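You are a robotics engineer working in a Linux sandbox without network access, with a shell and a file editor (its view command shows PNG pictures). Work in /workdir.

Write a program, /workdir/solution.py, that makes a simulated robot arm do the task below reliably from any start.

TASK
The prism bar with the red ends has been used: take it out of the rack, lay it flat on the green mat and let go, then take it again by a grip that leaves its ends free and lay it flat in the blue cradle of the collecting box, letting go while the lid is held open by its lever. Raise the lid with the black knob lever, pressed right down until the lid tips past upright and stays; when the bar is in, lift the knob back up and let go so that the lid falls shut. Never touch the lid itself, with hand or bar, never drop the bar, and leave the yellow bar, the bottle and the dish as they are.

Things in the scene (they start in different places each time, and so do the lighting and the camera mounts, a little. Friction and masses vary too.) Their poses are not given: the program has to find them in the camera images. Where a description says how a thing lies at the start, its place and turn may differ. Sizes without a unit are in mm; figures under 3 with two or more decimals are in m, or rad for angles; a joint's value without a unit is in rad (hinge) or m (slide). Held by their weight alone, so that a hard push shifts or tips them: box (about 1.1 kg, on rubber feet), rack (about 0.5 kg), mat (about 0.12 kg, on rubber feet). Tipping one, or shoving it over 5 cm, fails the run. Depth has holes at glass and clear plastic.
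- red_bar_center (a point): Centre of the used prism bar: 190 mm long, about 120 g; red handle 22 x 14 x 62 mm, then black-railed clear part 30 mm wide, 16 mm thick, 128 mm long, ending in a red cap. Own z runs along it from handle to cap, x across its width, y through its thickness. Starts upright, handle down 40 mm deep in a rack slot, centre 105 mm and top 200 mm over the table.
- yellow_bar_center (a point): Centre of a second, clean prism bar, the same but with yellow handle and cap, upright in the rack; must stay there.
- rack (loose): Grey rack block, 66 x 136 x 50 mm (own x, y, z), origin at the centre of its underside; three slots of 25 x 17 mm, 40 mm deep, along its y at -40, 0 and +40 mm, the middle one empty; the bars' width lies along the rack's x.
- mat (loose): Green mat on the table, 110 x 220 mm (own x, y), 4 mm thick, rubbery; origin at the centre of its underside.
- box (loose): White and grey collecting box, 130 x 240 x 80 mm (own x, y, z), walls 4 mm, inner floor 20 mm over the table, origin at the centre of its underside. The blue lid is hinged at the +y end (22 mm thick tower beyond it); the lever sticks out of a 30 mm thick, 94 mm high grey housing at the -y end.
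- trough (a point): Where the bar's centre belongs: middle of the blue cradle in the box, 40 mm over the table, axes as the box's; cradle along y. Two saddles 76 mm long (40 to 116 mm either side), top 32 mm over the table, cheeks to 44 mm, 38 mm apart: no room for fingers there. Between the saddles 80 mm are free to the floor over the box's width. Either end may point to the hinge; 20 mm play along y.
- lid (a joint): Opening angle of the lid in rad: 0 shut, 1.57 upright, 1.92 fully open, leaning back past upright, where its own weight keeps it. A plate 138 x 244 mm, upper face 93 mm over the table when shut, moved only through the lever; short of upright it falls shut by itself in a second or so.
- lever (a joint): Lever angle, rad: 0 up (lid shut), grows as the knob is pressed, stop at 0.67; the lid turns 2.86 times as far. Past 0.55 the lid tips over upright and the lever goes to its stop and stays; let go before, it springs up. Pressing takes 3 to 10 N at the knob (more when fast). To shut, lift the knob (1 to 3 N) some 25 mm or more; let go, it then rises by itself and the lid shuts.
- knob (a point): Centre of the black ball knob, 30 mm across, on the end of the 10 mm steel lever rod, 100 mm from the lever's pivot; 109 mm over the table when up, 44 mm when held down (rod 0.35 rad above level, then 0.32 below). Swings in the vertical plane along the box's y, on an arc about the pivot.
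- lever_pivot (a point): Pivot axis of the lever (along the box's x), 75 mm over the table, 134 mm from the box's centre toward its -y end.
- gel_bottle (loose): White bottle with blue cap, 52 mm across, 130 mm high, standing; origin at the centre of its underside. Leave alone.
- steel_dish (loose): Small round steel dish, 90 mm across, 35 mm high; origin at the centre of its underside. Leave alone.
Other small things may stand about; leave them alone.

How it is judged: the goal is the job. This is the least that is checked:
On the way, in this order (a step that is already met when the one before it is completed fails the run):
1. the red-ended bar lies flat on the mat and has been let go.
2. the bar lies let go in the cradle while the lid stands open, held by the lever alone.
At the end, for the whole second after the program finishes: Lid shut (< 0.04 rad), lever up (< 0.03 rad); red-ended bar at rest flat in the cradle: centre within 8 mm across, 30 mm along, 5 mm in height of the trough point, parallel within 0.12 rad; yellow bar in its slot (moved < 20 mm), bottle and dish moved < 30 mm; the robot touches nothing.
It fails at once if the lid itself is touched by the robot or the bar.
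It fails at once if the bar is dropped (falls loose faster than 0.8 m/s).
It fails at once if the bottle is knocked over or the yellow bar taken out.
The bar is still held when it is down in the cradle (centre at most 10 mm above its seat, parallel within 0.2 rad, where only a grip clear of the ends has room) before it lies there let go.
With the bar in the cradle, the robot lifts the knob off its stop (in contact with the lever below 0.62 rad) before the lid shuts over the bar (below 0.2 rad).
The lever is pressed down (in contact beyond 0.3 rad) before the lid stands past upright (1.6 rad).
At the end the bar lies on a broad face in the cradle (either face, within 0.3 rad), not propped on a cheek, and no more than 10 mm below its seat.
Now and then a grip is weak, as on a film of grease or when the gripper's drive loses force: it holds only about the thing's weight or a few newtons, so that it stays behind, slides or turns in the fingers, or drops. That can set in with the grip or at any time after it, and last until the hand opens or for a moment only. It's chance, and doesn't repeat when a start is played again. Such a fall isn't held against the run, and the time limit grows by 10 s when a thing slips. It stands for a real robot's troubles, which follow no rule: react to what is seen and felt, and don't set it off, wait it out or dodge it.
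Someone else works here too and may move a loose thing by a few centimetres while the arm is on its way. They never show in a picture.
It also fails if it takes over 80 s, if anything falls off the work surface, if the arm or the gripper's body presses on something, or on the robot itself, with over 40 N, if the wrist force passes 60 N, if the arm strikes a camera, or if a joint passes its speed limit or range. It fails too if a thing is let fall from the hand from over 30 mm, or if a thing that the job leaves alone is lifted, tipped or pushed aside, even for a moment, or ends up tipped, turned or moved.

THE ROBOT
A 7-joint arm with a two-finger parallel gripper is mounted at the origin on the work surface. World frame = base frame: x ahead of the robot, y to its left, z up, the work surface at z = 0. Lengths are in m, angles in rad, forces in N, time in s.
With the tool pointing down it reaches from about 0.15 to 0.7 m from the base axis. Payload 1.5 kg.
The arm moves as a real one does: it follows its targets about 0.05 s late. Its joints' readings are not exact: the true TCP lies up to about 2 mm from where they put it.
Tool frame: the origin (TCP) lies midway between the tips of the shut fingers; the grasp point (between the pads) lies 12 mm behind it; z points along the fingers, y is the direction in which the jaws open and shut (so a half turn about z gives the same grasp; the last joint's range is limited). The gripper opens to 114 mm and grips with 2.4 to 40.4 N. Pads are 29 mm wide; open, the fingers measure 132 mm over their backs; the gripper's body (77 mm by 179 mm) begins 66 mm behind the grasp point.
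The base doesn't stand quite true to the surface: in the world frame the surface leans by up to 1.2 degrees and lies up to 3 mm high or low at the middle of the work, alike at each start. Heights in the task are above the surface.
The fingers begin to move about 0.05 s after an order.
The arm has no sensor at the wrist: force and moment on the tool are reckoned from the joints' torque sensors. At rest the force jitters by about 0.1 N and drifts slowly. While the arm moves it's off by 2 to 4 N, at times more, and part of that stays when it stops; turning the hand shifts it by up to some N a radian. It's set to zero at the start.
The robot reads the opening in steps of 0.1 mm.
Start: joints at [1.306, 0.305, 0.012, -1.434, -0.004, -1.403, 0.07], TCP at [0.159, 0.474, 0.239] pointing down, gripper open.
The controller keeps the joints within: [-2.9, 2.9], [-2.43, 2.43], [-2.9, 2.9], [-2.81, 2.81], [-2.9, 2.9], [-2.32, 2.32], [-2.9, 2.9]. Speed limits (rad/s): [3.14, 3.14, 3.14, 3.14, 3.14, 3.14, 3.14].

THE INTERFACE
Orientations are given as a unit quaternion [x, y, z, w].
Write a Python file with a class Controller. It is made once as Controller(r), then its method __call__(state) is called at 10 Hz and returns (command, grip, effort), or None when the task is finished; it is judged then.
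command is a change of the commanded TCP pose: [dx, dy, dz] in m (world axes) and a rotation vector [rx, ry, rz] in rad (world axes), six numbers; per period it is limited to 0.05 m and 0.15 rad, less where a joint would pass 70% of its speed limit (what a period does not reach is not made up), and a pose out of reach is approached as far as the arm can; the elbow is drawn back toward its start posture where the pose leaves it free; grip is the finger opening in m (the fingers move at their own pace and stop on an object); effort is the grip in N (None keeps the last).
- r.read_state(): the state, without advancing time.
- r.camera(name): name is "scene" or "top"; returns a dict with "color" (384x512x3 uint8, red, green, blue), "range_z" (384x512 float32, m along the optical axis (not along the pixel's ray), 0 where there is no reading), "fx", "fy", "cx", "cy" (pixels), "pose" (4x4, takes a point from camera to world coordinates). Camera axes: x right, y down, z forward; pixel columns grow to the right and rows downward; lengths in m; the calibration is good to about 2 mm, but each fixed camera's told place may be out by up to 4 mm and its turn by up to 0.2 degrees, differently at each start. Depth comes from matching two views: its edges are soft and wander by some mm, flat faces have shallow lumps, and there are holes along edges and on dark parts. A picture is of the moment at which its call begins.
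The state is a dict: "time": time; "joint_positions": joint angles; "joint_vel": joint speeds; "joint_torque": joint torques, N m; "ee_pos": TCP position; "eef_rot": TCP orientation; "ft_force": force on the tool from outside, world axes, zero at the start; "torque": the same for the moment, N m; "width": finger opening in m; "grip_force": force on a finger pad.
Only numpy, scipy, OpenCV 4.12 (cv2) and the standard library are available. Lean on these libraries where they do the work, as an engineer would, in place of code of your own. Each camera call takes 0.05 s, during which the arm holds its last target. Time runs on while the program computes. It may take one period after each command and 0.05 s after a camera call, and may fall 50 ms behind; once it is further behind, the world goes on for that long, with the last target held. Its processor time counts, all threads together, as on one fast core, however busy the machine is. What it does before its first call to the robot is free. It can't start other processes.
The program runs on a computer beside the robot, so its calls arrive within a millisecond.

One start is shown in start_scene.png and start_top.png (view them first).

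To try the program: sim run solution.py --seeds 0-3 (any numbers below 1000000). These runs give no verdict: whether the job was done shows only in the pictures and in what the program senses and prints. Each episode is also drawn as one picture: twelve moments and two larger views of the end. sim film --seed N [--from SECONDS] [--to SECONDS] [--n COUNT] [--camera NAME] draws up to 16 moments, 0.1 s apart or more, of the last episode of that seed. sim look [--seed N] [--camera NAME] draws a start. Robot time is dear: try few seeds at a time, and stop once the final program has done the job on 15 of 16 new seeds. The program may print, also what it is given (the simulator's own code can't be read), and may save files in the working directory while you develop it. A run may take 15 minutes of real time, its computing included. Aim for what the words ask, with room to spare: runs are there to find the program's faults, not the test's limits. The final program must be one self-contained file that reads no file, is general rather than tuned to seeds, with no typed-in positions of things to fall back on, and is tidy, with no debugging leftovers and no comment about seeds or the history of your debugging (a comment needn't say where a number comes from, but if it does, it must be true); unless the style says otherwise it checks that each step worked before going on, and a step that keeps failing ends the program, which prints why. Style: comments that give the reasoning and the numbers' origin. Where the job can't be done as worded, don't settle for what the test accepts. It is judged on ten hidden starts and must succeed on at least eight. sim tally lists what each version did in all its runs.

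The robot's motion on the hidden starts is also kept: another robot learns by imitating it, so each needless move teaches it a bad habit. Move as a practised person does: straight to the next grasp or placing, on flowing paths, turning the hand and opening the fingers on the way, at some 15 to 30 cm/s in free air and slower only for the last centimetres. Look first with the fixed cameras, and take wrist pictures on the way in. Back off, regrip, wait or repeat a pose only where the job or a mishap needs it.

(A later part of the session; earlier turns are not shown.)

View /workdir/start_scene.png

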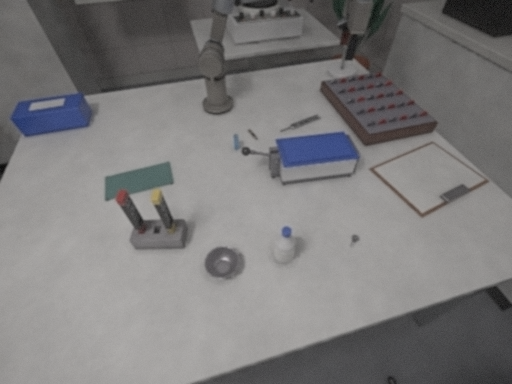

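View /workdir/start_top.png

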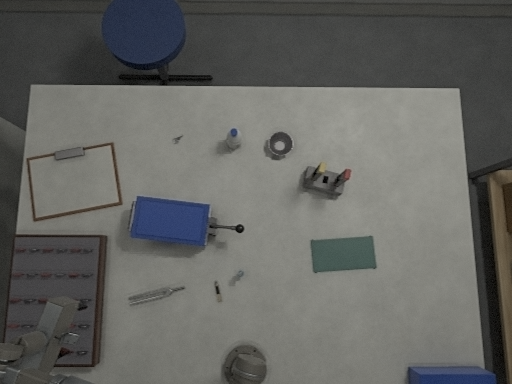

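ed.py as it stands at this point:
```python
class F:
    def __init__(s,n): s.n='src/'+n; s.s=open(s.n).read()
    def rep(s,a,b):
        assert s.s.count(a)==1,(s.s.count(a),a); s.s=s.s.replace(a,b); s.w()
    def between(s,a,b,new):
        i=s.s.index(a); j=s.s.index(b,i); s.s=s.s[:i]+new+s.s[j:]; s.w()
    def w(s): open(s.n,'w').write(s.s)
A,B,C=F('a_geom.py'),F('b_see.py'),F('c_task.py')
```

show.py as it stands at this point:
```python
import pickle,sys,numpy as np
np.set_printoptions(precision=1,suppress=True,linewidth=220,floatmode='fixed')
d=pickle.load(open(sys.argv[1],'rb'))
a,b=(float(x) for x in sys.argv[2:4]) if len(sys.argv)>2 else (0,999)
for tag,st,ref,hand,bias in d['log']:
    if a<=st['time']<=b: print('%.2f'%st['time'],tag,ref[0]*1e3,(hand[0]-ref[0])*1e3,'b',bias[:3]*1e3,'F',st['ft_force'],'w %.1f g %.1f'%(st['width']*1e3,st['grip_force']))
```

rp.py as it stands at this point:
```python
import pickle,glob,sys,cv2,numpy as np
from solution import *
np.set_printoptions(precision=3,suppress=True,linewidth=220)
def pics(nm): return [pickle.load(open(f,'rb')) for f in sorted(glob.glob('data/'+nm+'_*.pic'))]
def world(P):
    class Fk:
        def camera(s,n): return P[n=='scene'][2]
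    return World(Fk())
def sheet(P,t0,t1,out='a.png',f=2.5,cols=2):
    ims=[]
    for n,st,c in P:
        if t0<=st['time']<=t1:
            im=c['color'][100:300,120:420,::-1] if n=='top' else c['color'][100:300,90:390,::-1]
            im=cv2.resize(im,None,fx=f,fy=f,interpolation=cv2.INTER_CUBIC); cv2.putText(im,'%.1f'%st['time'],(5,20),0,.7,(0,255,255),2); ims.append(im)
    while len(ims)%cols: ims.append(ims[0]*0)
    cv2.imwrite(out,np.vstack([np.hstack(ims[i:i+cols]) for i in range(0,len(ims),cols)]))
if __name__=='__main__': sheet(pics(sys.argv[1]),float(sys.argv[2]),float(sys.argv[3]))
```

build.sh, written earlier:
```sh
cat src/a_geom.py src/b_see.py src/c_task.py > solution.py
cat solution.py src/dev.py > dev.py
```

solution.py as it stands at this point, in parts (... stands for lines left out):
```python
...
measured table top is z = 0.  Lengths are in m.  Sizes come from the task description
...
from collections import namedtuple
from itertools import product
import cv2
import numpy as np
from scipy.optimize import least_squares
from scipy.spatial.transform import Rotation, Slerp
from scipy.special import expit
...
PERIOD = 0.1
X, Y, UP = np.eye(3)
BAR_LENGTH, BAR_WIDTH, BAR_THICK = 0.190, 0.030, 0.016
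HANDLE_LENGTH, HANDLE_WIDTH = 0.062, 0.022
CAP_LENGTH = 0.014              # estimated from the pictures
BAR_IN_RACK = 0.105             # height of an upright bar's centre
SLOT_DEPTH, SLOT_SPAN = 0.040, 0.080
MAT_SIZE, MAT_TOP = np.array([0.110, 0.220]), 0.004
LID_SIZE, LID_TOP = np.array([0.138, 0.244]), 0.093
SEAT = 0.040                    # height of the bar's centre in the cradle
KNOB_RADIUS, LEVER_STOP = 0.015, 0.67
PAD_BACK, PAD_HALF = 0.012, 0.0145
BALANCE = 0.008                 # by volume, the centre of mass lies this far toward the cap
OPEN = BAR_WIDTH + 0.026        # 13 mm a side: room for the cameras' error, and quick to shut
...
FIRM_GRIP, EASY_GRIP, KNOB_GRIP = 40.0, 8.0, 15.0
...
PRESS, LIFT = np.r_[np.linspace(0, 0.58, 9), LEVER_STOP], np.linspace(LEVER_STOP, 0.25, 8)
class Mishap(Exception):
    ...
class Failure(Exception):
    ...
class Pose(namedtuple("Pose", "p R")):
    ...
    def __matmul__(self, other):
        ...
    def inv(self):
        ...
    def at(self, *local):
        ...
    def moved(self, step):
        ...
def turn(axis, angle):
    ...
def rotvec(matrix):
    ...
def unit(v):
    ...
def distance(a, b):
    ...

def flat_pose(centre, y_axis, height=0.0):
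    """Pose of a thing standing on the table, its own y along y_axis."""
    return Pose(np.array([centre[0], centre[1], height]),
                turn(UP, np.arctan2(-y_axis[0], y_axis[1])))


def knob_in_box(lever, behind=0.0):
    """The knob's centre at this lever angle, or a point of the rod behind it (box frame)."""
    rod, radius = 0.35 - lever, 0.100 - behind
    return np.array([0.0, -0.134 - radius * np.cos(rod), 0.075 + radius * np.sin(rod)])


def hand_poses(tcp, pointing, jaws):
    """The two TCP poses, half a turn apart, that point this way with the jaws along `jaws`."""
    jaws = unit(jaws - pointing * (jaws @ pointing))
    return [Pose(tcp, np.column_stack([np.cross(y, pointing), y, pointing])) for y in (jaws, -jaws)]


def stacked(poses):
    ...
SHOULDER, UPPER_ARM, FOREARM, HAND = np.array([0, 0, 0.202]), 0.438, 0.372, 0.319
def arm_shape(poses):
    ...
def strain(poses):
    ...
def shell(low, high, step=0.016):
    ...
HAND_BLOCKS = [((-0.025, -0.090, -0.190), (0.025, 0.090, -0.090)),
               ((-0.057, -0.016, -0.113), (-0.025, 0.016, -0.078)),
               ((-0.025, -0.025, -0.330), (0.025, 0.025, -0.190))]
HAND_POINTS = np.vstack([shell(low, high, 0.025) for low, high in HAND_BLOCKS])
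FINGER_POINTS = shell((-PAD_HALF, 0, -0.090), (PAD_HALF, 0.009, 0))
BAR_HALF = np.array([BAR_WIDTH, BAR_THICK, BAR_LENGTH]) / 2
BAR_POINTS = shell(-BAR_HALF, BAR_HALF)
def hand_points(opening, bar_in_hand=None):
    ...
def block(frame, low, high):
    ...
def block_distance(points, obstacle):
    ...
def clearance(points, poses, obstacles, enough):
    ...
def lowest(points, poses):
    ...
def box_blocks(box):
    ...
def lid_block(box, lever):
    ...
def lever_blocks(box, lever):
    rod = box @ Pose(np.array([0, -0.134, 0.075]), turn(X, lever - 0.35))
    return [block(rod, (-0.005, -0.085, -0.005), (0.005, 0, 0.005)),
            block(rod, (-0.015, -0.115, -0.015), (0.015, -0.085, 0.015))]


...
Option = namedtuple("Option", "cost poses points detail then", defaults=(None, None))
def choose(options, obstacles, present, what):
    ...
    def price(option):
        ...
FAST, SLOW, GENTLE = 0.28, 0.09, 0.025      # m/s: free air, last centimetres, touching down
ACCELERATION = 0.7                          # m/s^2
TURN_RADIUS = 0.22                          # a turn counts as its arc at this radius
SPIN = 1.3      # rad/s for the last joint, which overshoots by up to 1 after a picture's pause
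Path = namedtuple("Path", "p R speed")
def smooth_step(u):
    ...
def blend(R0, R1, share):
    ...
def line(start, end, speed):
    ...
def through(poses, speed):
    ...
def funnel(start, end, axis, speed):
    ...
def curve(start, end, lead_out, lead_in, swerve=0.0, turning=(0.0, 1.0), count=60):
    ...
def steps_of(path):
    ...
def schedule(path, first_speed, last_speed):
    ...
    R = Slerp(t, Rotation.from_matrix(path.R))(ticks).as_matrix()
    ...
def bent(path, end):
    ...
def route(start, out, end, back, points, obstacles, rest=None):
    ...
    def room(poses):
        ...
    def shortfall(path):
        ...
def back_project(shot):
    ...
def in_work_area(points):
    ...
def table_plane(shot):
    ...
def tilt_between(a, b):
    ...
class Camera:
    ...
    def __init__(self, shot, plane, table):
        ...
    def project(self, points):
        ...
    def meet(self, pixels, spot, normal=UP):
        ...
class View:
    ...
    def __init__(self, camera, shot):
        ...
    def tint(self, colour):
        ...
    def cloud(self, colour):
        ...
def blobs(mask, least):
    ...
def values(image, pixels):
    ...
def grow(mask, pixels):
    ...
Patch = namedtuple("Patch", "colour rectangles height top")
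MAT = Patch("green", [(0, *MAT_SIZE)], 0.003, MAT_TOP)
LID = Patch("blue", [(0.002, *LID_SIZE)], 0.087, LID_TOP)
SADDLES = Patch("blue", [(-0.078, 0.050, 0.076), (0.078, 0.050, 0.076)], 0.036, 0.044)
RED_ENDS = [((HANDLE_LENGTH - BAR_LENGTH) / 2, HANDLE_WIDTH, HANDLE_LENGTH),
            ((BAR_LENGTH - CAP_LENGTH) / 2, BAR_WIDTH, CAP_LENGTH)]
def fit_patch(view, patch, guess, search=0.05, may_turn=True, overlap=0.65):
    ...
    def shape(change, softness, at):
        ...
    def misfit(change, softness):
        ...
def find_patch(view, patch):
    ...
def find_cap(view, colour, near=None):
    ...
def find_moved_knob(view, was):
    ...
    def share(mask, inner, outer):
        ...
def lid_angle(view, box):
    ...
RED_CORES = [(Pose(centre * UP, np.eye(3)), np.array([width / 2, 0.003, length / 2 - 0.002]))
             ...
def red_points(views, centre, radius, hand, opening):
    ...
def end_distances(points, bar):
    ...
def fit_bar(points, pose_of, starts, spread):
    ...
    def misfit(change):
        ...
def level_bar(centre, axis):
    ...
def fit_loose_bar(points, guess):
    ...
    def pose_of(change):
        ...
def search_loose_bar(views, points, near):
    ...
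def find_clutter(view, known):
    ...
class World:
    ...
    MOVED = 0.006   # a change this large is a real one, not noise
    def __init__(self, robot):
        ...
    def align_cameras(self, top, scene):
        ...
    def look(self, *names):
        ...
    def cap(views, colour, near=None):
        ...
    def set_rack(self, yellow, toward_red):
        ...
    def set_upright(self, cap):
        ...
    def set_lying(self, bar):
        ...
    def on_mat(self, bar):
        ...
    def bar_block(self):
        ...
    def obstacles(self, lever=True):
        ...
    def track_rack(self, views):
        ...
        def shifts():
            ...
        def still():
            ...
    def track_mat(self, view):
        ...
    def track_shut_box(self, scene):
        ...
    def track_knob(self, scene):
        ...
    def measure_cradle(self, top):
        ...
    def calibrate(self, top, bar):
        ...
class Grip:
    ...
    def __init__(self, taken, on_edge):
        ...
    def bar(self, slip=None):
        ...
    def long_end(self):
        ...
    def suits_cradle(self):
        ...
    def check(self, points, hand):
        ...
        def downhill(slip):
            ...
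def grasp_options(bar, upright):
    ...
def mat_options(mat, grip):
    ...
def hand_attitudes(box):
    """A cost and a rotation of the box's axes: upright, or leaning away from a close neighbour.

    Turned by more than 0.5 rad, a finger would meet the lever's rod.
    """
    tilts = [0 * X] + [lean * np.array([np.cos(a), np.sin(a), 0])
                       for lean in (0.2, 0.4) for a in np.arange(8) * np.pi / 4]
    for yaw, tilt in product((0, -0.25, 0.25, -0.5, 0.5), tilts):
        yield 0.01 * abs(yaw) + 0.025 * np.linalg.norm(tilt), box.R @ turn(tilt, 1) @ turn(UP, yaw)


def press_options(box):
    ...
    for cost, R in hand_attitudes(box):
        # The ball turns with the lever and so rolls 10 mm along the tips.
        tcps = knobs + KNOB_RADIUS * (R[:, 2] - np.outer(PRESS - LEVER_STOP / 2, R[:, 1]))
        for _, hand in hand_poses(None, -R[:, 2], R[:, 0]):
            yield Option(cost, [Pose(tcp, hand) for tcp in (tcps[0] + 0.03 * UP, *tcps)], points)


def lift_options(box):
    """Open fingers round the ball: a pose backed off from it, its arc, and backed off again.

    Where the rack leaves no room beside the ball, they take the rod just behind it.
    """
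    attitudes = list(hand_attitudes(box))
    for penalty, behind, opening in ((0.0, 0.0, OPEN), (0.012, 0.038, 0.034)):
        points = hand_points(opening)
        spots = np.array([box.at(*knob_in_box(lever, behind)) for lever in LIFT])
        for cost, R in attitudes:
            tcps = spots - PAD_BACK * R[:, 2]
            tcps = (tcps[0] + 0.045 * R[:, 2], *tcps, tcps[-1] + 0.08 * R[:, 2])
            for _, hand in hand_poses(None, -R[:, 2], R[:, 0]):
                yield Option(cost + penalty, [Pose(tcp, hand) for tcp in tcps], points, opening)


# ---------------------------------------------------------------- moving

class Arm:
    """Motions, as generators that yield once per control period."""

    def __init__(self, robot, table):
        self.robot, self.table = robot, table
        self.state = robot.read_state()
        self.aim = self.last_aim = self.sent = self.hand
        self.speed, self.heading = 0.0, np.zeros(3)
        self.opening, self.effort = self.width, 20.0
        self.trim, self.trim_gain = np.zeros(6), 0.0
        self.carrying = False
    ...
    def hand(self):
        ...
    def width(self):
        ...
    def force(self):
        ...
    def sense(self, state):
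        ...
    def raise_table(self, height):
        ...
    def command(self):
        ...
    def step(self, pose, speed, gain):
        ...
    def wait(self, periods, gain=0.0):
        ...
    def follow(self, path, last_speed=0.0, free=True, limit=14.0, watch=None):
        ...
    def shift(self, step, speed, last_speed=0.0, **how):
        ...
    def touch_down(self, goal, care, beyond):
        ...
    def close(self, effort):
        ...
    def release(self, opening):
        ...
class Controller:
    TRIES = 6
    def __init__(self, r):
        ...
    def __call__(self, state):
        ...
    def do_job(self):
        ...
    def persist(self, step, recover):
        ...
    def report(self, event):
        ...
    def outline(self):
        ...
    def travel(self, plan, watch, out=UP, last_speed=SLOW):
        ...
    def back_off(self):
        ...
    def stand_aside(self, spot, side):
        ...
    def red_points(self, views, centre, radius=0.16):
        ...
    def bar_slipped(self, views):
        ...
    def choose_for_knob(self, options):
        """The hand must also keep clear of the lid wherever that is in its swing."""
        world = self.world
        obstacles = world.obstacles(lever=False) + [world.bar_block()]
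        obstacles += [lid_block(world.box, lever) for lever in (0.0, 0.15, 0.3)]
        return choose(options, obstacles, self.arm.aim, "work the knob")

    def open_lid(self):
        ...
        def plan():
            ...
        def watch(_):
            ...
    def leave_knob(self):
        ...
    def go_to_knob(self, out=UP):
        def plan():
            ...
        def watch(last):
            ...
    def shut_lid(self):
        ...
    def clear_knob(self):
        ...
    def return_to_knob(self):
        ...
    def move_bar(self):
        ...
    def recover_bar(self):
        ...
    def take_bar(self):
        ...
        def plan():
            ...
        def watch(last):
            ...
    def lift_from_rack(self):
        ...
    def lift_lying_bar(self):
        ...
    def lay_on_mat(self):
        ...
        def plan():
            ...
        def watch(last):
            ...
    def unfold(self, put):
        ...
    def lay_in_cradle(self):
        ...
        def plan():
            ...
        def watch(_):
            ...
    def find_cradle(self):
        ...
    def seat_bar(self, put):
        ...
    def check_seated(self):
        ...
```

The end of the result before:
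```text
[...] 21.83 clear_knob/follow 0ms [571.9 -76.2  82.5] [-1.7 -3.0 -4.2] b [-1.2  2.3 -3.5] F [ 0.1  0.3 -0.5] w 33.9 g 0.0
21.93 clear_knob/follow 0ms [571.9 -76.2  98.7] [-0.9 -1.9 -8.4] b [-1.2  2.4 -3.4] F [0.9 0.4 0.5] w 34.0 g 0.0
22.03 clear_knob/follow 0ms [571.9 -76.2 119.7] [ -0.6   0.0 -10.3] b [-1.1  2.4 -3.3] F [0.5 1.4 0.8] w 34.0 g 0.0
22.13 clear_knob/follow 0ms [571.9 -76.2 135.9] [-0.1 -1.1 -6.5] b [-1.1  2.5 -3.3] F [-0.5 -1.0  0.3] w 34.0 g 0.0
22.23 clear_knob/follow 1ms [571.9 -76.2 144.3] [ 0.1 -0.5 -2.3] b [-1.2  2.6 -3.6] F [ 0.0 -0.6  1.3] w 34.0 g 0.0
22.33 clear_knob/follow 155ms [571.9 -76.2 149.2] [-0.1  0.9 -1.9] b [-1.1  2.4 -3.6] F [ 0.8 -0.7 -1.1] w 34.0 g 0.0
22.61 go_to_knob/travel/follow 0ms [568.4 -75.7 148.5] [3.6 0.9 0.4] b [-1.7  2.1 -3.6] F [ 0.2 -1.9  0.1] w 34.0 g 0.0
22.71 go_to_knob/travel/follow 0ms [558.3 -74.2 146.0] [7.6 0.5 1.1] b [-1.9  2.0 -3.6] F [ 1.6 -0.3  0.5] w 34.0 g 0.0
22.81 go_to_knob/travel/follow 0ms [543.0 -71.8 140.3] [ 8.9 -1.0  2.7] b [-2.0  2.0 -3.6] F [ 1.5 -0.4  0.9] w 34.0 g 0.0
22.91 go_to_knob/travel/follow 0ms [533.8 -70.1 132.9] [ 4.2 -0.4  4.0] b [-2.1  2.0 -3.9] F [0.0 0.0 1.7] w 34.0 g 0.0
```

```bash
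cd /workdir && python3 - <<'E'
from ed import *
A.between('def knob_in_box(','def hand_poses(','''def rod_in_box(lever):
    """Frame of the lever at this angle, on its pivot, with the rod along -y."""
    return Pose(np.array([0, -0.134, 0.075]), turn(X, lever - 0.35))


def knob_in_box(lever):
    return rod_in_box(lever).at(0, -0.100, 0)


''')
A.rep('''    rod = box @ Pose(np.array([0, -0.134, 0.075]), turn(X, lever - 0.35))
''','''    rod = box @ rod_in_box(lever)
''')
C.rep('''    """A cost and a rotation of the box's axes: upright, or leaning away from a close neighbour.

    Turned by more than 0.5 rad, a finger would meet the lever's rod.
    """''','''    """Costs and turns of the box's axes: upright, or leaning away from a close neighbour."""''')
C.rep('product((0, -0.25, 0.25, -0.5, 0.5), tilts)','product((0, -0.3, 0.3), tilts)')
C.between('def lift_options(','# ---------------------------------------------------------------- moving','''def lift_options(box):
    """Open fingers round the ball: a pose backed off from it, its arc, and backed off again.

    Where the rack leaves no room beside the ball, they take the rod 9 mm behind it.  Flat
    pads lock a rod's angle, so there the jaws are square to it and the hand turns with it.
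    """
    def option(cost, arc, opening):
        poses = [arc[0].moved(-0.045 * arc[0].R[:, 2]), *arc, arc[-1].moved(-0.08 * arc[-1].R[:, 2])]
        return Option(cost, poses, outlines[opening], opening)

    narrow = 0.034
    outlines = {opening: hand_points(opening) for opening in (OPEN, narrow)}
    rods = [box @ rod_in_box(lever) for lever in LIFT]
    knobs = np.array([box.at(*knob_in_box(lever)) for lever in LIFT])
    for cost, R in hand_attitudes(box):
        for grasp in hand_poses(-PAD_BACK * R[:, 2], -R[:, 2], R[:, 0]):
            yield option(cost, [grasp.moved(knob) for knob in knobs], OPEN)
    for roll, pitch in product((0, -0.2, 0.2, -0.4, 0.4), (-0.1, -0.3, 0.1)):
        R = turn(Y, roll) @ turn(X, pitch)
        for grasp in hand_poses(-0.062 * Y - PAD_BACK * R[:, 2], -R[:, 2], R[:, 0]):
            yield option(0.012 + 0.025 * np.hypot(roll, pitch), [rod @ grasp for rod in rods], narrow)


''')
C.rep('for lever in (0.0, 0.15, 0.3)]','for lever in np.linspace(0, 0.3, 7)]')
C.rep('''        poses = [arc[0].moved(-0.045 * arc[0].R[:, 2]), *arc, arc[-1].moved(-0.08 * arc[-1].R[:, 2])]
''','''        poses = [arc[0] @ Pose(-0.045 * UP, np.eye(3)), *arc, arc[-1] @ Pose(-0.08 * UP, np.eye(3))]
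''')
C.rep('''            yield option(0.012 + 0.025 * np.hypot(roll, pitch), [rod @ grasp for rod in rods], narrow)''','''            cost = 0.012 + 0.025 * np.hypot(roll, pitch)
            yield option(cost, [rod @ grasp for rod in rods], narrow)''')
E
sh build.sh; awk 'length>100{print FNR": "$0}' solution.py; python3 t18.py 1 | cut -c1-250; python3 t18.py 2| cut -c1-250; python3 t18.py 3| cut -c1-250;  python3 t5.py | grep -o 'lift tilt [^[]*' | sort | uniq -c; sim run dev.py --seeds 204 2>&1; python3 show.py data/e_0.3208.pkl 20 23 | cut -c1-170; sim film --seed 204 --from 20 --to 23.3 --n 12
```

```text
press clr 26 knobtilt 0.20 grasp c0.005 clr 15 mat c0.000 clr 40 turn 3.1 re c0.000 bottle 40 lift tilt 0.0 op 56 clr 15  [(27,(1.0),0),(20,(1.7),0),(16,(1.1),0),(13,(1.4),0),(14,(1.1),0),(18,(1.2),0)] [10, 2, 5, 23, 25, 3, 7, 3, 53, 20, 6] red [ 0.6
press clr 24 knobtilt 0.40 grasp c0.005 clr 15 mat c0.000 clr 40 turn 1.6 re c0.000 bottle 40 lift tilt 0.2 op 56 clr 5  [(24,(1.0),0),(18,(1.5),0),(16,(1.0),0),(13,(1.4),0),(14,(1.0),0),(10,(1.2),0)] [63, 2, 7, 44, 19, 6, 7, 2, 4, 134, 14] red [ 0.6
0 60
FAIL no room or reach to work the knob [ 0.68  -0.115] [ 0.608 -0.158] [-0.081 -0.997] [ 0.391 -0.31 ]
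press clr 18 knobtilt 0.40 grasp c0.005 clr 15 mat c0.000 clr 40 turn 1.6 re c0.000 bottle 40 lift tilt 0.6 op 34 clr 4  [(24,(1.0),0),(20,(1.6),0),(16,(1.2),0),(13,(1.4),0),(14,(1.1),0),(24,(1.3),0)] [86, 2, 6, 28, 17, 23, 7, 2, 20, 133, 7] red [ 0.
FAIL no clear way for the hand [ 0.5 -0. ] [ 0.455 -0.109] [0.054 0.999] [ 0.464 -0.314]
press clr 18 knobtilt 0.40 grasp c0.000 clr 40 mat c0.000 clr 29 turn 1.6 re c0.000 bottle 40 lift tilt 0.4 op 34 clr 8  [(21,(1.0),0),(21,(2.2),0),(16,(1.2),0),(13,(1.8),0),(14,(1.2),0),(24,(1.3),0)] [52, 16, 2, 72, 17, 10, 8, 3, 69, 140, 9] red [ 0
2 60
press clr 17 knobtilt 0.20 grasp c0.000 clr 40 mat c0.000 clr 40 turn 1.6 re c0.000 bottle 40 lift tilt 0.0 op 34 clr 23  [(25,(1.0),0),(8,(2.0),0),(16,(1.1),0),(13,(1.8),0),(14,(1.1),0),(24,(1.3),0)] [26, 2, 3, 80, 21, 3, 7, 2, 7, 129, 6] red [ 0.55
press clr 15 knobtilt 0.20 grasp c0.001 clr 40 mat c0.000 clr 25 turn 1.6 re c0.000 bottle 40 lift tilt 0.2 op 56 clr 3  [(23,(1.0),0),(16,(2.2),0),(16,(1.1),0),(13,(1.8),0),(14,(1.1),0),(9,(1.5),0)] [45, 2, 3, 85, 21, 4, 9, 3, 10, 141, 77] red [ 0.5
press clr 17 knobtilt 0.40 grasp c0.000 clr 40 mat c0.000 clr 40 turn 1.6 re c0.000 bottle 40 lift tilt 0.6 op 34 clr 7  [(22,(1.0),0),(20,(1.8),0),(16,(1.1),0),(13,(1.8),0),(14,(1.1),0),(24,(1.3),0)] [126, 3, 3, 33, 21, 3, 8, 3, 9, 150, 9] red [ 0.6
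0 60
      1 lift tilt 0.0 op 56 clr 14  
      1 lift tilt 0.0 op 56 clr 29  
      1 lift tilt 0.0 op 56 clr 37  
     20 lift tilt 0.0 op 56 clr 40  
      1 lift tilt 0.2 op 56 clr 17  
seed 204: ran (24.73 s, 0.08 s of it while the program computed)
  peaks (forces smoothed over 0.04 s; joint_speed as a share of its limit): {'wrist_N': 16.01, 'joint_speed': 0.5}
  printed:
    /workdir/data/e_0.3208
    touch +4.2
    table +4.2
    touch +2.7
    touch -1.0
    Done: the bar is in the cradle and the lid is shut.
seed 204 drawn, picture: /workdir/pics/film_98_204.png
1 run
20.18 follow 0ms [572.2 -73.9  80.0] [1.5 1.5 5.8] b [-1.9  0.6 -4.7] F [-0.1 -0.7  1.2] w 34.0 g 0.0
20.28 follow 1ms [572.2 -73.7  71.6] [1.4 0.1 3.4] b [-2.3  0.6 -4.8] F [ 1.0 -0.8  1.5] w 34.0 g 0.0
20.38 follow 0ms [572.2 -73.5  63.1] [-1.3 -0.6  2.1] b [-2.0  0.7 -4.4] F [ 0.1 -0.5  1.8] w 34.0 g 0.0
20.48 follow 0ms [572.2 -73.4  54.6] [-1.6 -1.3  1.9] b [-1.6  1.0 -4.1] F [ 1.0 -0.5  0.8] w 34.0 g 0.0
20.58 follow 0ms [572.2 -73.2  46.6] [-0.9 -1.0  1.9] b [-1.4  1.3 -3.7] F [ 1.1 -0.4  0.9] w 34.0 g 0.0
20.68 follow 0ms [572.2 -73.1  43.5] [-0.8 -0.5 -0.5] b [-1.2  1.4 -3.3] F [ 0.9 -0.6  0.3] w 34.0 g 0.0
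20.78 close/wait 0ms [572.2 -73.1  43.5] [-0.6 -0.1 -1.4] b [-1.2  1.4 -3.3] F [ 0.9 -0.3  0.3] w 31.5 g 0.0
20.88 close/wait 1ms [572.2 -73.1  43.5] [-0.6 -0.2 -1.3] b [-1.2  1.4 -3.3] F [ 1.6 -0.5  0.2] w 21.7 g 0.0
20.98 close/wait 0ms [572.2 -73.1  43.5] [-1.9 -0.1 -1.5] b [-1.2  1.4 -3.3] F [-1.2  0.5  1.3] w 10.6 g 1.1
21.08 close/wait 1ms [572.2 -73.1  43.5] [-2.2 -0.0 -1.5] b [-1.2  1.4 -3.3] F [-0.9 -1.3  2.7] w 9.6 g 15.0
21.18 follow 0ms [572.2 -73.7  44.6] [-2.1  0.4 -2.6] b [-1.2  1.4 -3.3] F [-1.5  1.2 -0.9] w 9.6 g 15.0
21.28 follow 0ms [572.1 -74.3  45.8] [ 0.2  0.4 -2.6] b [-1.2  1.4 -3.3] F [ 1.3  0.2 -2.4] w 9.6 g 15.0
21.38 follow 0ms [572.0 -74.8  46.9] [-0.0  0.3 -2.8] b [-1.2  1.4 -3.3] F [ 0.8 -1.1 -1.9] w 9.6 g 15.0
21.48 follow 0ms [571.9 -75.8  49.2] [-0.0  0.4 -3.6] b [-1.2  1.4 -3.3] F [ 1.2  0.4 -2.9] w 9.6 g 15.0
21.58 follow 1ms [571.8 -76.7  51.5] [-0.1  0.4 -2.9] b [-1.2  1.4 -3.3] F [ 0.9 -1.6 -4.5] w 9.6 g 15.0
21.68 follow 0ms [571.7 -77.6  54.0] [-0.2  0.0 -2.8] b [-1.2  1.4 -3.3] F [ 1.7 -0.3 -2.9] w 9.6 g 15.0
21.78 follow 0ms [571.6 -78.3  56.4] [-0.2 -0.1 -2.4] b [-1.2  1.4 -3.3] F [ 1.3 -1.9 -2.4] w 9.6 g 15.0
21.88 follow 0ms [571.5 -79.0  58.9] [-0.2 -0.2 -2.3] b [-1.2  1.4 -3.3] F [-0.8  0.1 -2.2] w 9.6 g 15.0
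21.98 follow 0ms [571.5 -79.6  61.4] [-0.2 -0.3 -2.0] b [-1.2  1.4 -3.3] F [-1.0 -1.1 -0.3] w 9.6 g 15.0
22.08 follow 0ms [571.4 -80.0  63.9] [-0.2 -0.4 -1.8] b [-1.2  1.4 -3.3] F [ 1.0 -1.8 -1.2] w 9.6 g 15.0
22.18 follow 0ms [571.3 -80.4  66.3] [-0.2 -0.5 -1.4] b [-1.2  1.4 -3.3] F [ 0.5 -1.1 -0.1] w 9.6 g 15.0
22.28 follow 0ms [571.3 -80.6  67.6] [-0.2 -0.5 -0.2] b [-1.2  1.4 -3.3] F [-0.3 -2.1  0.7] w 9.6 g 15.0
22.38 follow 0ms [571.3 -80.7  68.9] [-0.2 -0.6 -0.2] b [-1.2  1.4 -3.3] F [-0.0 -0.8 -0.6] w 9.6 g 15.0
22.48 follow 0ms [571.3 -80.8  70.1] [-0.2 -0.6 -0.4] b [-1.2  1.4 -3.3] F [-0.8 -1.0  2.4] w 9.6 g 15.0
22.58 clear_knob/release/wait 0ms [571.3 -80.8  70.1] [ 1.2  1.9 -1.1] b [-1.2  1.4 -3.3] F [-0.8  0.6  0.3] w 12.0 g 1.2
22.68 clear_knob/release/wait 0ms [571.3 -80.8  70.1] [ 1.2  0.9 -0.8] b [-1.2  1.4 -3.3] F [-0.1 -2.1  0.6] w 21.8 g 0.0
22.78 clear_knob/follow 0ms [571.5 -78.9  74.6] [-0.3 -1.8 -4.4] b [-1.1  1.6 -2.7] F [ 0.6 -0.5 -0.2] w 31.6 g 0.0
22.88 clear_knob/follow 0ms [571.9 -75.7  82.4] [-1.7 -4.3 -7.9] b [-1.0  1.8 -2.4] F [ 0.8 -0.6  0.8] w 33.7 g 0.0
22.98 clear_knob/follow 0ms [572.7 -69.4  97.3] [ -1.7  -6.2 -10.3] b [-1.0  2.0 -2.2] F [ 1.3 -1.1  1.2] w 34.0 g 0.0
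picture: /workdir/pics/part_7_204.png
```

View /workdir/pics/part_7_204.png

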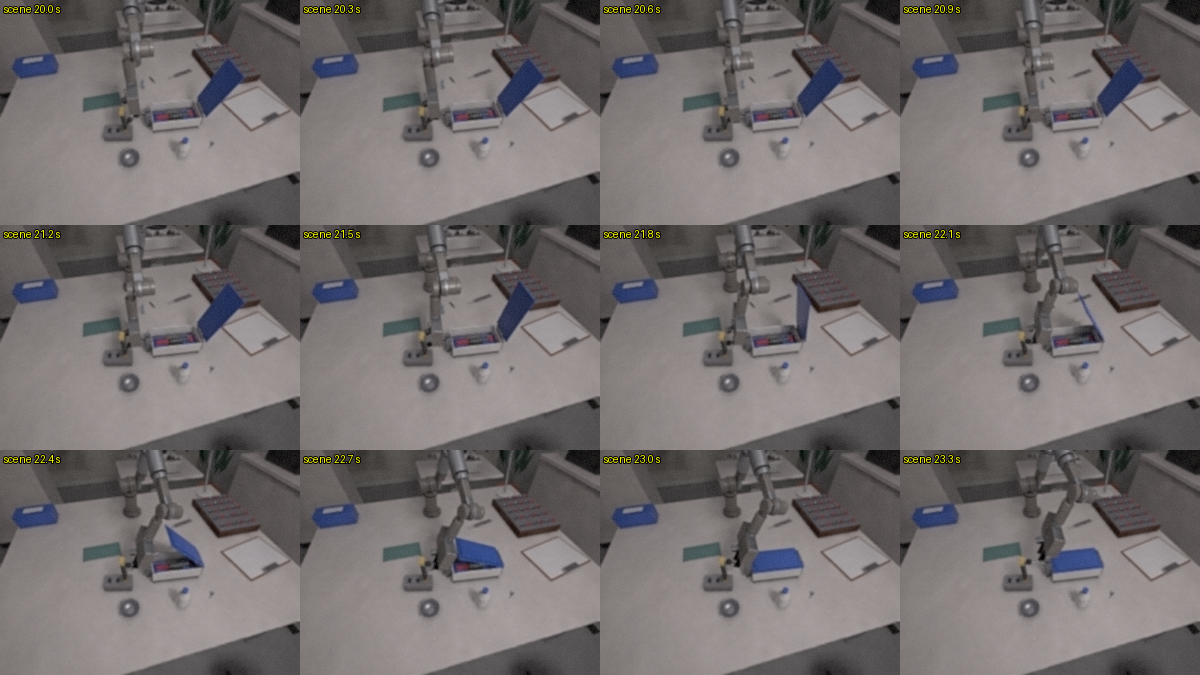

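```bash
cd /workdir && cat > t21.py <<'E'
from rp import *
for nm in sys.argv[1:]:
    W=world(pics(nm)); L=pickle.load(open('data/'+nm+'.pkl','rb'))['log']; out=[]
    for tag,st,aim,hand,tr in L:
        if st['time']>L[-1][1]['time']-3.2:
            h=W.box.inv()@Pose(*hand); p=hand_points(st['width'])@h.R.T+h.p
            p=p[np.abs(p[:,0])<.085]
            out.append(np.hypot(p[:,1]-.122,p[:,2]-.093).min()-.244)
    print(nm,(np.array(out)*1e3).round().astype(int))
E
python3 t21.py e_0.3208 e_0.3377 e_0.3418
```

```text
e_0.3208 [58 56 55 53 52 51 51 51 51 51 49 48 47 45 43 41 38 35 32 29 25 24 21 18 19 20 20 21 21 20 18 20]
e_0.3377 [ 16  41  70  86  90  94  90  87  86  84  83  83  83  83  83  83  83  84  86  89  91  93  95  97  97  98  99  99 100 101 102]
e_0.3418 [ 17  41  71  87  91  94  91  88  87  85  83  83  83  84  84  84  84  85  87  90  93  95  97  97  97  98  98  99 100 102 103]
```

```bash
cd /workdir && python3 - <<'E'
from ed import *
C.rep('''    rods = [box @ rod_in_box(lever) for lever in LIFT]
''','''    # Turning leans the hand toward the lid, so it stops once the knob is 30 mm up.
    rods = [box @ rod_in_box(lever) for lever in LIFT if lever > 0.36]
''')
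E
sh build.sh; sim run dev.py --seeds 204 2>&1 | grep -v drawn; python3 t21.py e_0.3208; md5sum solution.py; sim run solution.py --seeds 300-307 2>&1
```

```text
seed 204: ran (24.43 s, 0.08 s of it while the program computed)
  peaks (forces smoothed over 0.04 s; joint_speed as a share of its limit): {'wrist_N': 16.01, 'joint_speed': 0.5}
  printed:
    /workdir/data/e_0.3208
    touch +4.2
    table +4.2
    touch +2.7
    touch -1.0
    Done: the bar is in the cradle and the lid is shut.
1 run
e_0.3208 [57 56 58 56 55 53 52 51 51 51 51 51 49 48 47 45 43 41 39 36 35 33 31 31 32 33 35 34 34 34 36]
ed4eb4d572dc00506903356dc0b31e0c  solution.py
seed 300: ran (23.35 s, 0.05 s of it while the program computed)
  peaks (forces smoothed over 0.04 s; joint_speed as a share of its limit): {'wrist_N': 10.45, 'joint_speed': 0.65}; upsets: ['mat was moved 15 mm at 8.7 s']
  printed:
    Done: the bar is in the cradle and the lid is shut.
seed 301: ran (23.25 s, 0.05 s of it while the program computed)
  peaks (forces smoothed over 0.04 s; joint_speed as a share of its limit): {'wrist_N': 10.12, 'joint_speed': 0.79}; upsets: ['mat was moved 23 mm at 8.9 s']
  printed:
    Done: the bar is in the cradle and the lid is shut.
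seed 302: ran (26.05 s, 0.05 s of it while the program computed)
  peaks (forces smoothed over 0.04 s; joint_speed as a share of its limit): {'wrist_N': 10.91, 'joint_speed': 0.5}; upsets: ['mat was moved 35 mm at 9.3 s']
  printed:
    17.9 s: the bar stopped 13 mm above its seat
    18.9 s: the bar stopped 12 mm above its seat
    Done: the bar is in the cradle and the lid is shut.
seed 303: ran (24.67 s, 0.07 s of it while the program computed)
  peaks (forces smoothed over 0.04 s; joint_speed as a share of its limit): {'wrist_N': 8.62, 'joint_speed': 0.5}
  printed:
    Done: the bar is in the cradle and the lid is shut.
seed 304: ran (24.08 s, 0.08 s of it while the program computed)
  peaks (forces smoothed over 0.04 s; joint_speed as a share of its limit): {'wrist_N': 10.84, 'joint_speed': 0.5}
  printed:
    Done: the bar is in the cradle and the lid is shut.
seed 305: ran (23.27 s, 0.07 s of it while the program computed)
  peaks (forces smoothed over 0.04 s; joint_speed as a share of its limit): {'wrist_N': 9.94, 'joint_speed': 0.54}; upsets: ['mat was moved 32 mm at 8.7 s']
  printed:
    Done: the bar is in the cradle and the lid is shut.
seed 306: ran (24.84 s, 0.14 s of it while the program computed)
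  peaks (forces smoothed over 0.04 s; joint_speed as a share of its limit): {'wrist_N': 9.08, 'joint_speed': 0.42}; upsets: ['mat was moved 31 mm at 6.6 s']
  printed:
    Done: the bar is in the cradle and the lid is shut.
seed 307: ran (24.16 s, 0.06 s of it while the program computed)
  peaks (forces smoothed over 0.04 s; joint_speed as a share of its limit): {'wrist_N': 10.59, 'joint_speed': 0.51}
  printed:
    Done: the bar is in the cradle and the lid is shut.
seed 300 drawn, picture: /workdir/pics/film_107_300.png
seed 301 drawn, picture: /workdir/pics/film_107_301.png
seed 302 drawn, picture: /workdir/pics/film_107_302.png
seed 303 drawn, picture: /workdir/pics/film_107_303.png
seed 304 drawn, picture: /workdir/pics/film_107_304.png
seed 305 drawn, picture: /workdir/pics/film_107_305.png
seed 306 drawn, picture: /workdir/pics/film_107_306.png
seed 307 drawn, picture: /workdir/pics/film_107_307.png
8 run
```

```bash
cd /workdir && sim run solution.py --seeds 308-315 2>&1
```

```text
seed 308: ran (23.63 s, 0.08 s of it while the program computed)
  peaks (forces smoothed over 0.04 s; joint_speed as a share of its limit): {'wrist_N': 8.54, 'joint_speed': 0.61}; upsets: ['mat was moved 21 mm at 6.8 s']
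  printed:
    Done: the bar is in the cradle and the lid is shut.
seed 309: ran (23.42 s, 0.07 s of it while the program computed)
  peaks (forces smoothed over 0.04 s; joint_speed as a share of its limit): {'wrist_N': 11.39, 'joint_speed': 0.67}
  printed:
    Done: the bar is in the cradle and the lid is shut.
seed 310: ran (24.21 s, 0.16 s of it while the program computed)
  peaks (forces smoothed over 0.04 s; joint_speed as a share of its limit): {'wrist_N': 12.18, 'joint_speed': 0.55}
  printed:
    Done: the bar is in the cradle and the lid is shut.
seed 311: ran (24.21 s, 0.06 s of it while the program computed)
  peaks (forces smoothed over 0.04 s; joint_speed as a share of its limit): {'wrist_N': 13.07, 'joint_speed': 0.6}
  printed:
    Done: the bar is in the cradle and the lid is shut.
seed 312: ran (23.89 s, 0.09 s of it while the program computed)
  peaks (forces smoothed over 0.04 s; joint_speed as a share of its limit): {'wrist_N': 7.07, 'joint_speed': 0.56}; upsets: ['mat was moved 31 mm at 9.4 s']
  printed:
    Done: the bar is in the cradle and the lid is shut.
seed 313: ran (23.06 s, 0.06 s of it while the program computed)
  peaks (forces smoothed over 0.04 s; joint_speed as a share of its limit): {'wrist_N': 9.7, 'joint_speed': 0.69}; upsets: ['mat was moved 16 mm at 6.0 s']
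  printed:
    Done: the bar is in the cradle and the lid is shut.
seed 314: ran (23.41 s, 0.06 s of it while the program computed)
  peaks (forces smoothed over 0.04 s; joint_speed as a share of its limit): {'wrist_N': 9.16, 'joint_speed': 0.57}; upsets: ['mat was moved 18 mm at 6.5 s']
  printed:
    Done: the bar is in the cradle and the lid is shut.
seed 315: ran (23.67 s, 0.07 s of it while the program computed)
  peaks (forces smoothed over 0.04 s; joint_speed as a share of its limit): {'wrist_N': 8.35, 'joint_speed': 0.56}
  printed:
    Done: the bar is in the cradle and the lid is shut.
seed 308 drawn, picture: /workdir/pics/film_115_308.png
seed 309 drawn, picture: /workdir/pics/film_115_309.png
seed 310 drawn, picture: /workdir/pics/film_115_310.png
seed 311 drawn, picture: /workdir/pics/film_115_311.png
seed 312 drawn, picture: /workdir/pics/film_115_312.png
seed 313 drawn, picture: /workdir/pics/film_115_313.png
seed 314 drawn, picture: /workdir/pics/film_115_314.png
seed 315 drawn, picture: /workdir/pics/film_115_315.png
8 run
```

```bash
cd /workdir && python3 - <<'E'
import cv2,glob,numpy as np
fs=sorted(glob.glob('pics/film_107_*.png')+glob.glob('pics/film_115_*.png'))
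rows=[]
for f in fs:
    im=cv2.imread(f); cell=lambda k: im[225*(k//4):225*(k//4+1),300*(k%4):300*(k%4+1)][50:190,30:260]
    t=[cv2.resize(cell(k),(394,240),interpolation=cv2.INTER_CUBIC) for k in (6,10)]+[cv2.resize(im[675+110:675+330,600+70:600+480],(447,240))]
    r=np.hstack(t); cv2.putText(r,f[-7:-4],(4,20),0,.7,(0,255,255),2); rows.append(r)
cv2.imwrite('a.png',np.vstack(rows[:8])); cv2.imwrite('b.png',np.vstack(rows[8:]))
E
sim tally | tail -25; md5sum solution.py; grep -n -i "seed\|debug\|open(" solution.py
```

View /workdir/a.png

View /workdir/b.png

```text
versions 1-21: 64 runs
version 22, dev.py: 8 runs, on seeds 25,29-35; peak wrist force 11 N, highest fall 1 mm, largest shift of a thing to be left alone 1 mm
version 23, dev.py: 3 runs, on seeds 29,32,35; peak wrist force 13 N, highest fall 2 mm, largest shift of a thing to be left alone 0 mm
version 24, fault_36.py: 1 runs, on seeds 36; peak wrist force 10 N, highest fall 0 mm, largest shift of a thing to be left alone 1 mm
version 25, fault_37.py: 1 runs, on seeds 37; peak wrist force 8 N, highest fall 68 mm, largest shift of a thing to be left alone 1 mm
version 26, solution.py: 6 runs, on seeds 100-105; peak wrist force 13 N, highest fall 2 mm, largest shift of a thing to be left alone 1 mm
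version 27, dev.py: 1 runs, on seeds 100; peak wrist force 8 N, highest fall 0 mm, largest shift of a thing to be left alone 0 mm
version 28, dev.py: 4 runs, on seeds 29,100,204,206; peak wrist force 16 N, highest fall 1 mm, largest shift of a thing to be left alone 0 mm
version 29, solution.py: 8 runs, on seeds 200-207; peak wrist force 17 N, highest fall 2 mm, largest shift of a thing to be left alone 2 mm
version 30, dev.py: 1 runs, on seeds 204; peak wrist force 16 N, highest fall 8 mm, largest shift of a thing to be left alone 0 mm
version 31, dev.py: 1 runs, on seeds 204; peak wrist force 16 N, highest fall 0 mm, largest shift of a thing to be left alone 0 mm
version 32, dev.py: 1 runs, on seeds 204; peak wrist force 16 N, highest fall 0 mm, largest shift of a thing to be left alone 0 mm
version 33, solution.py as it stands: 16 runs, on seeds 300-315; peak wrist force 13 N, highest fall 5 mm, largest shift of a thing to be left alone 2 mm
ed4eb4d572dc00506903356dc0b31e0c  solution.py
```

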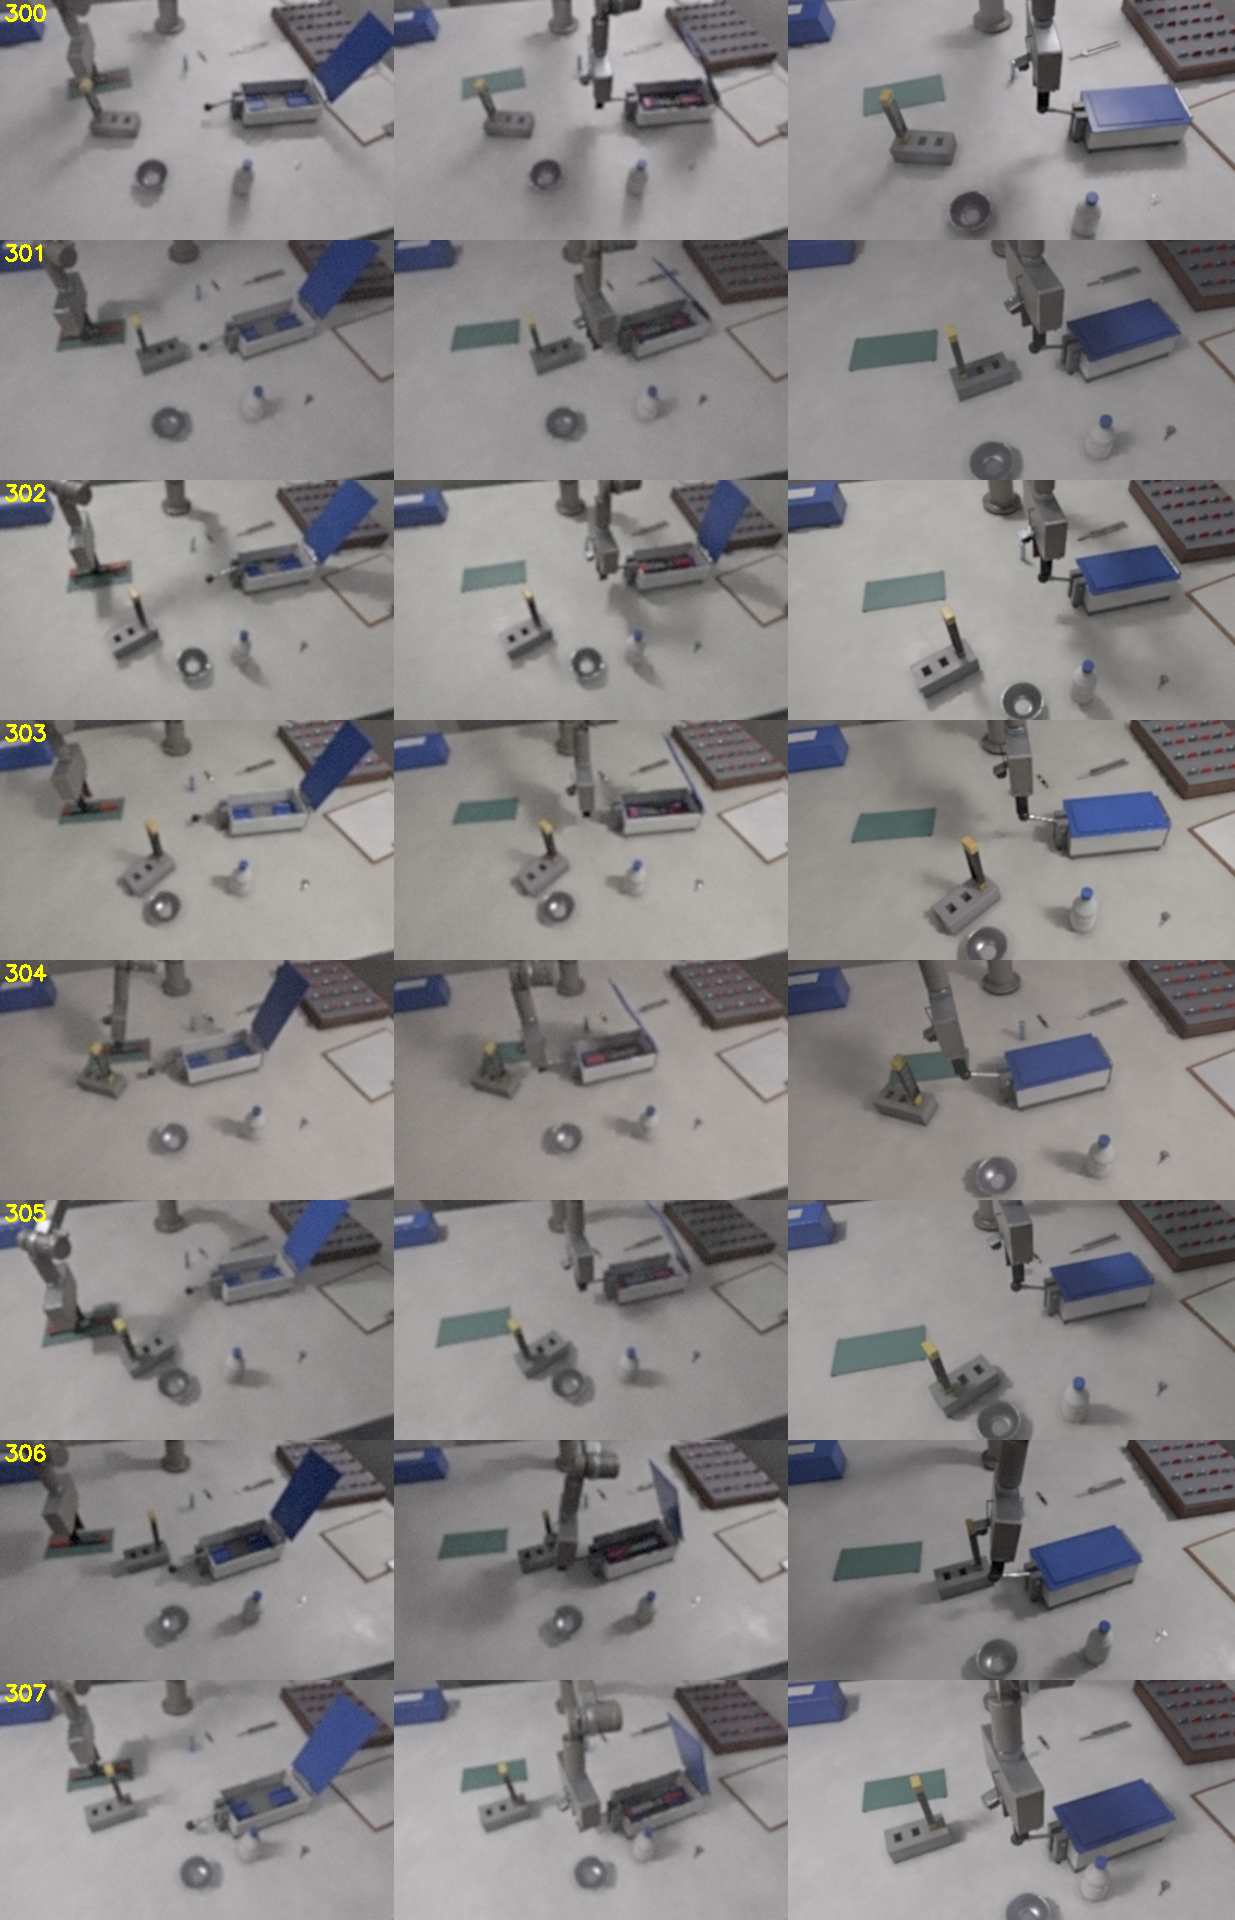

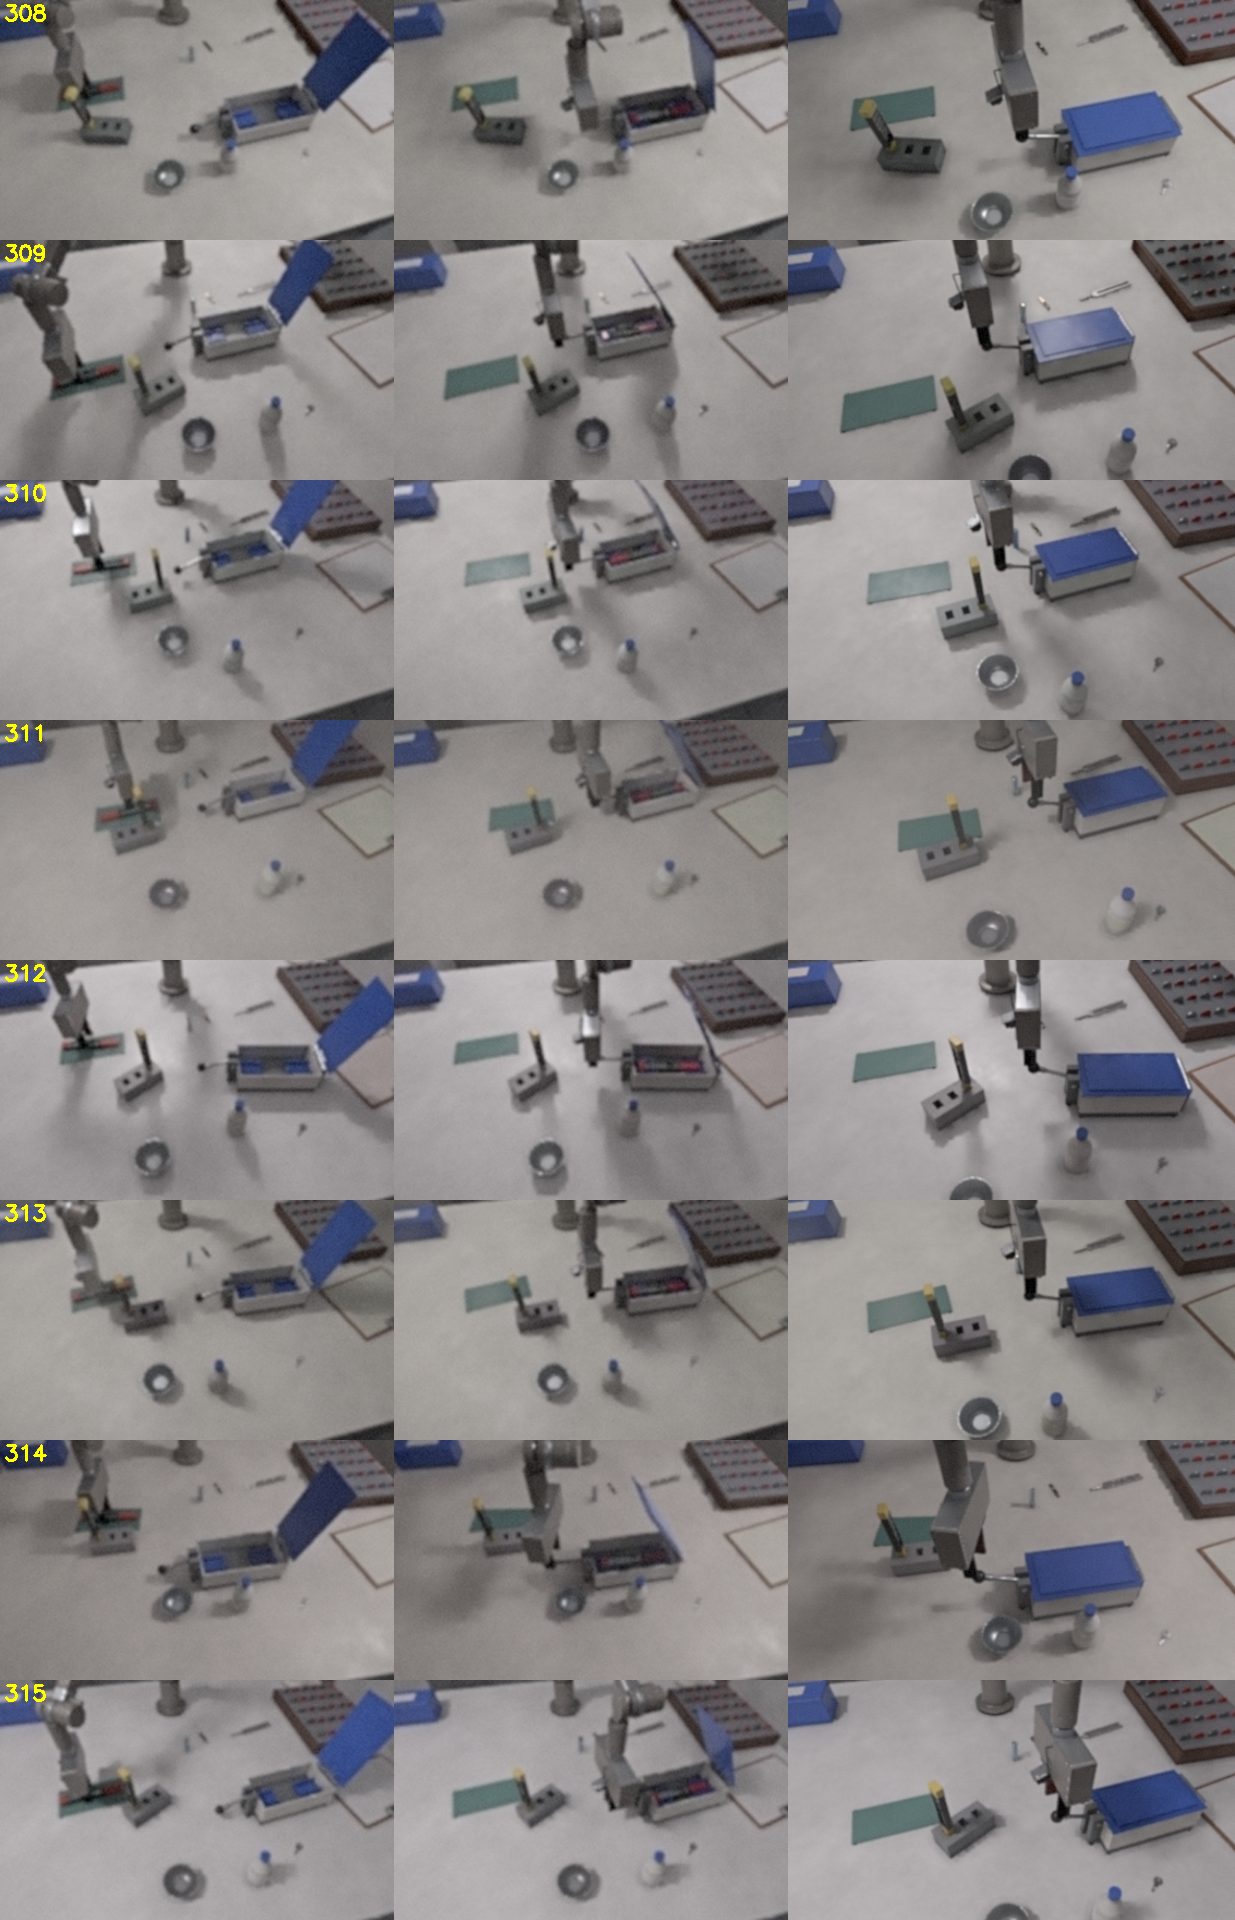

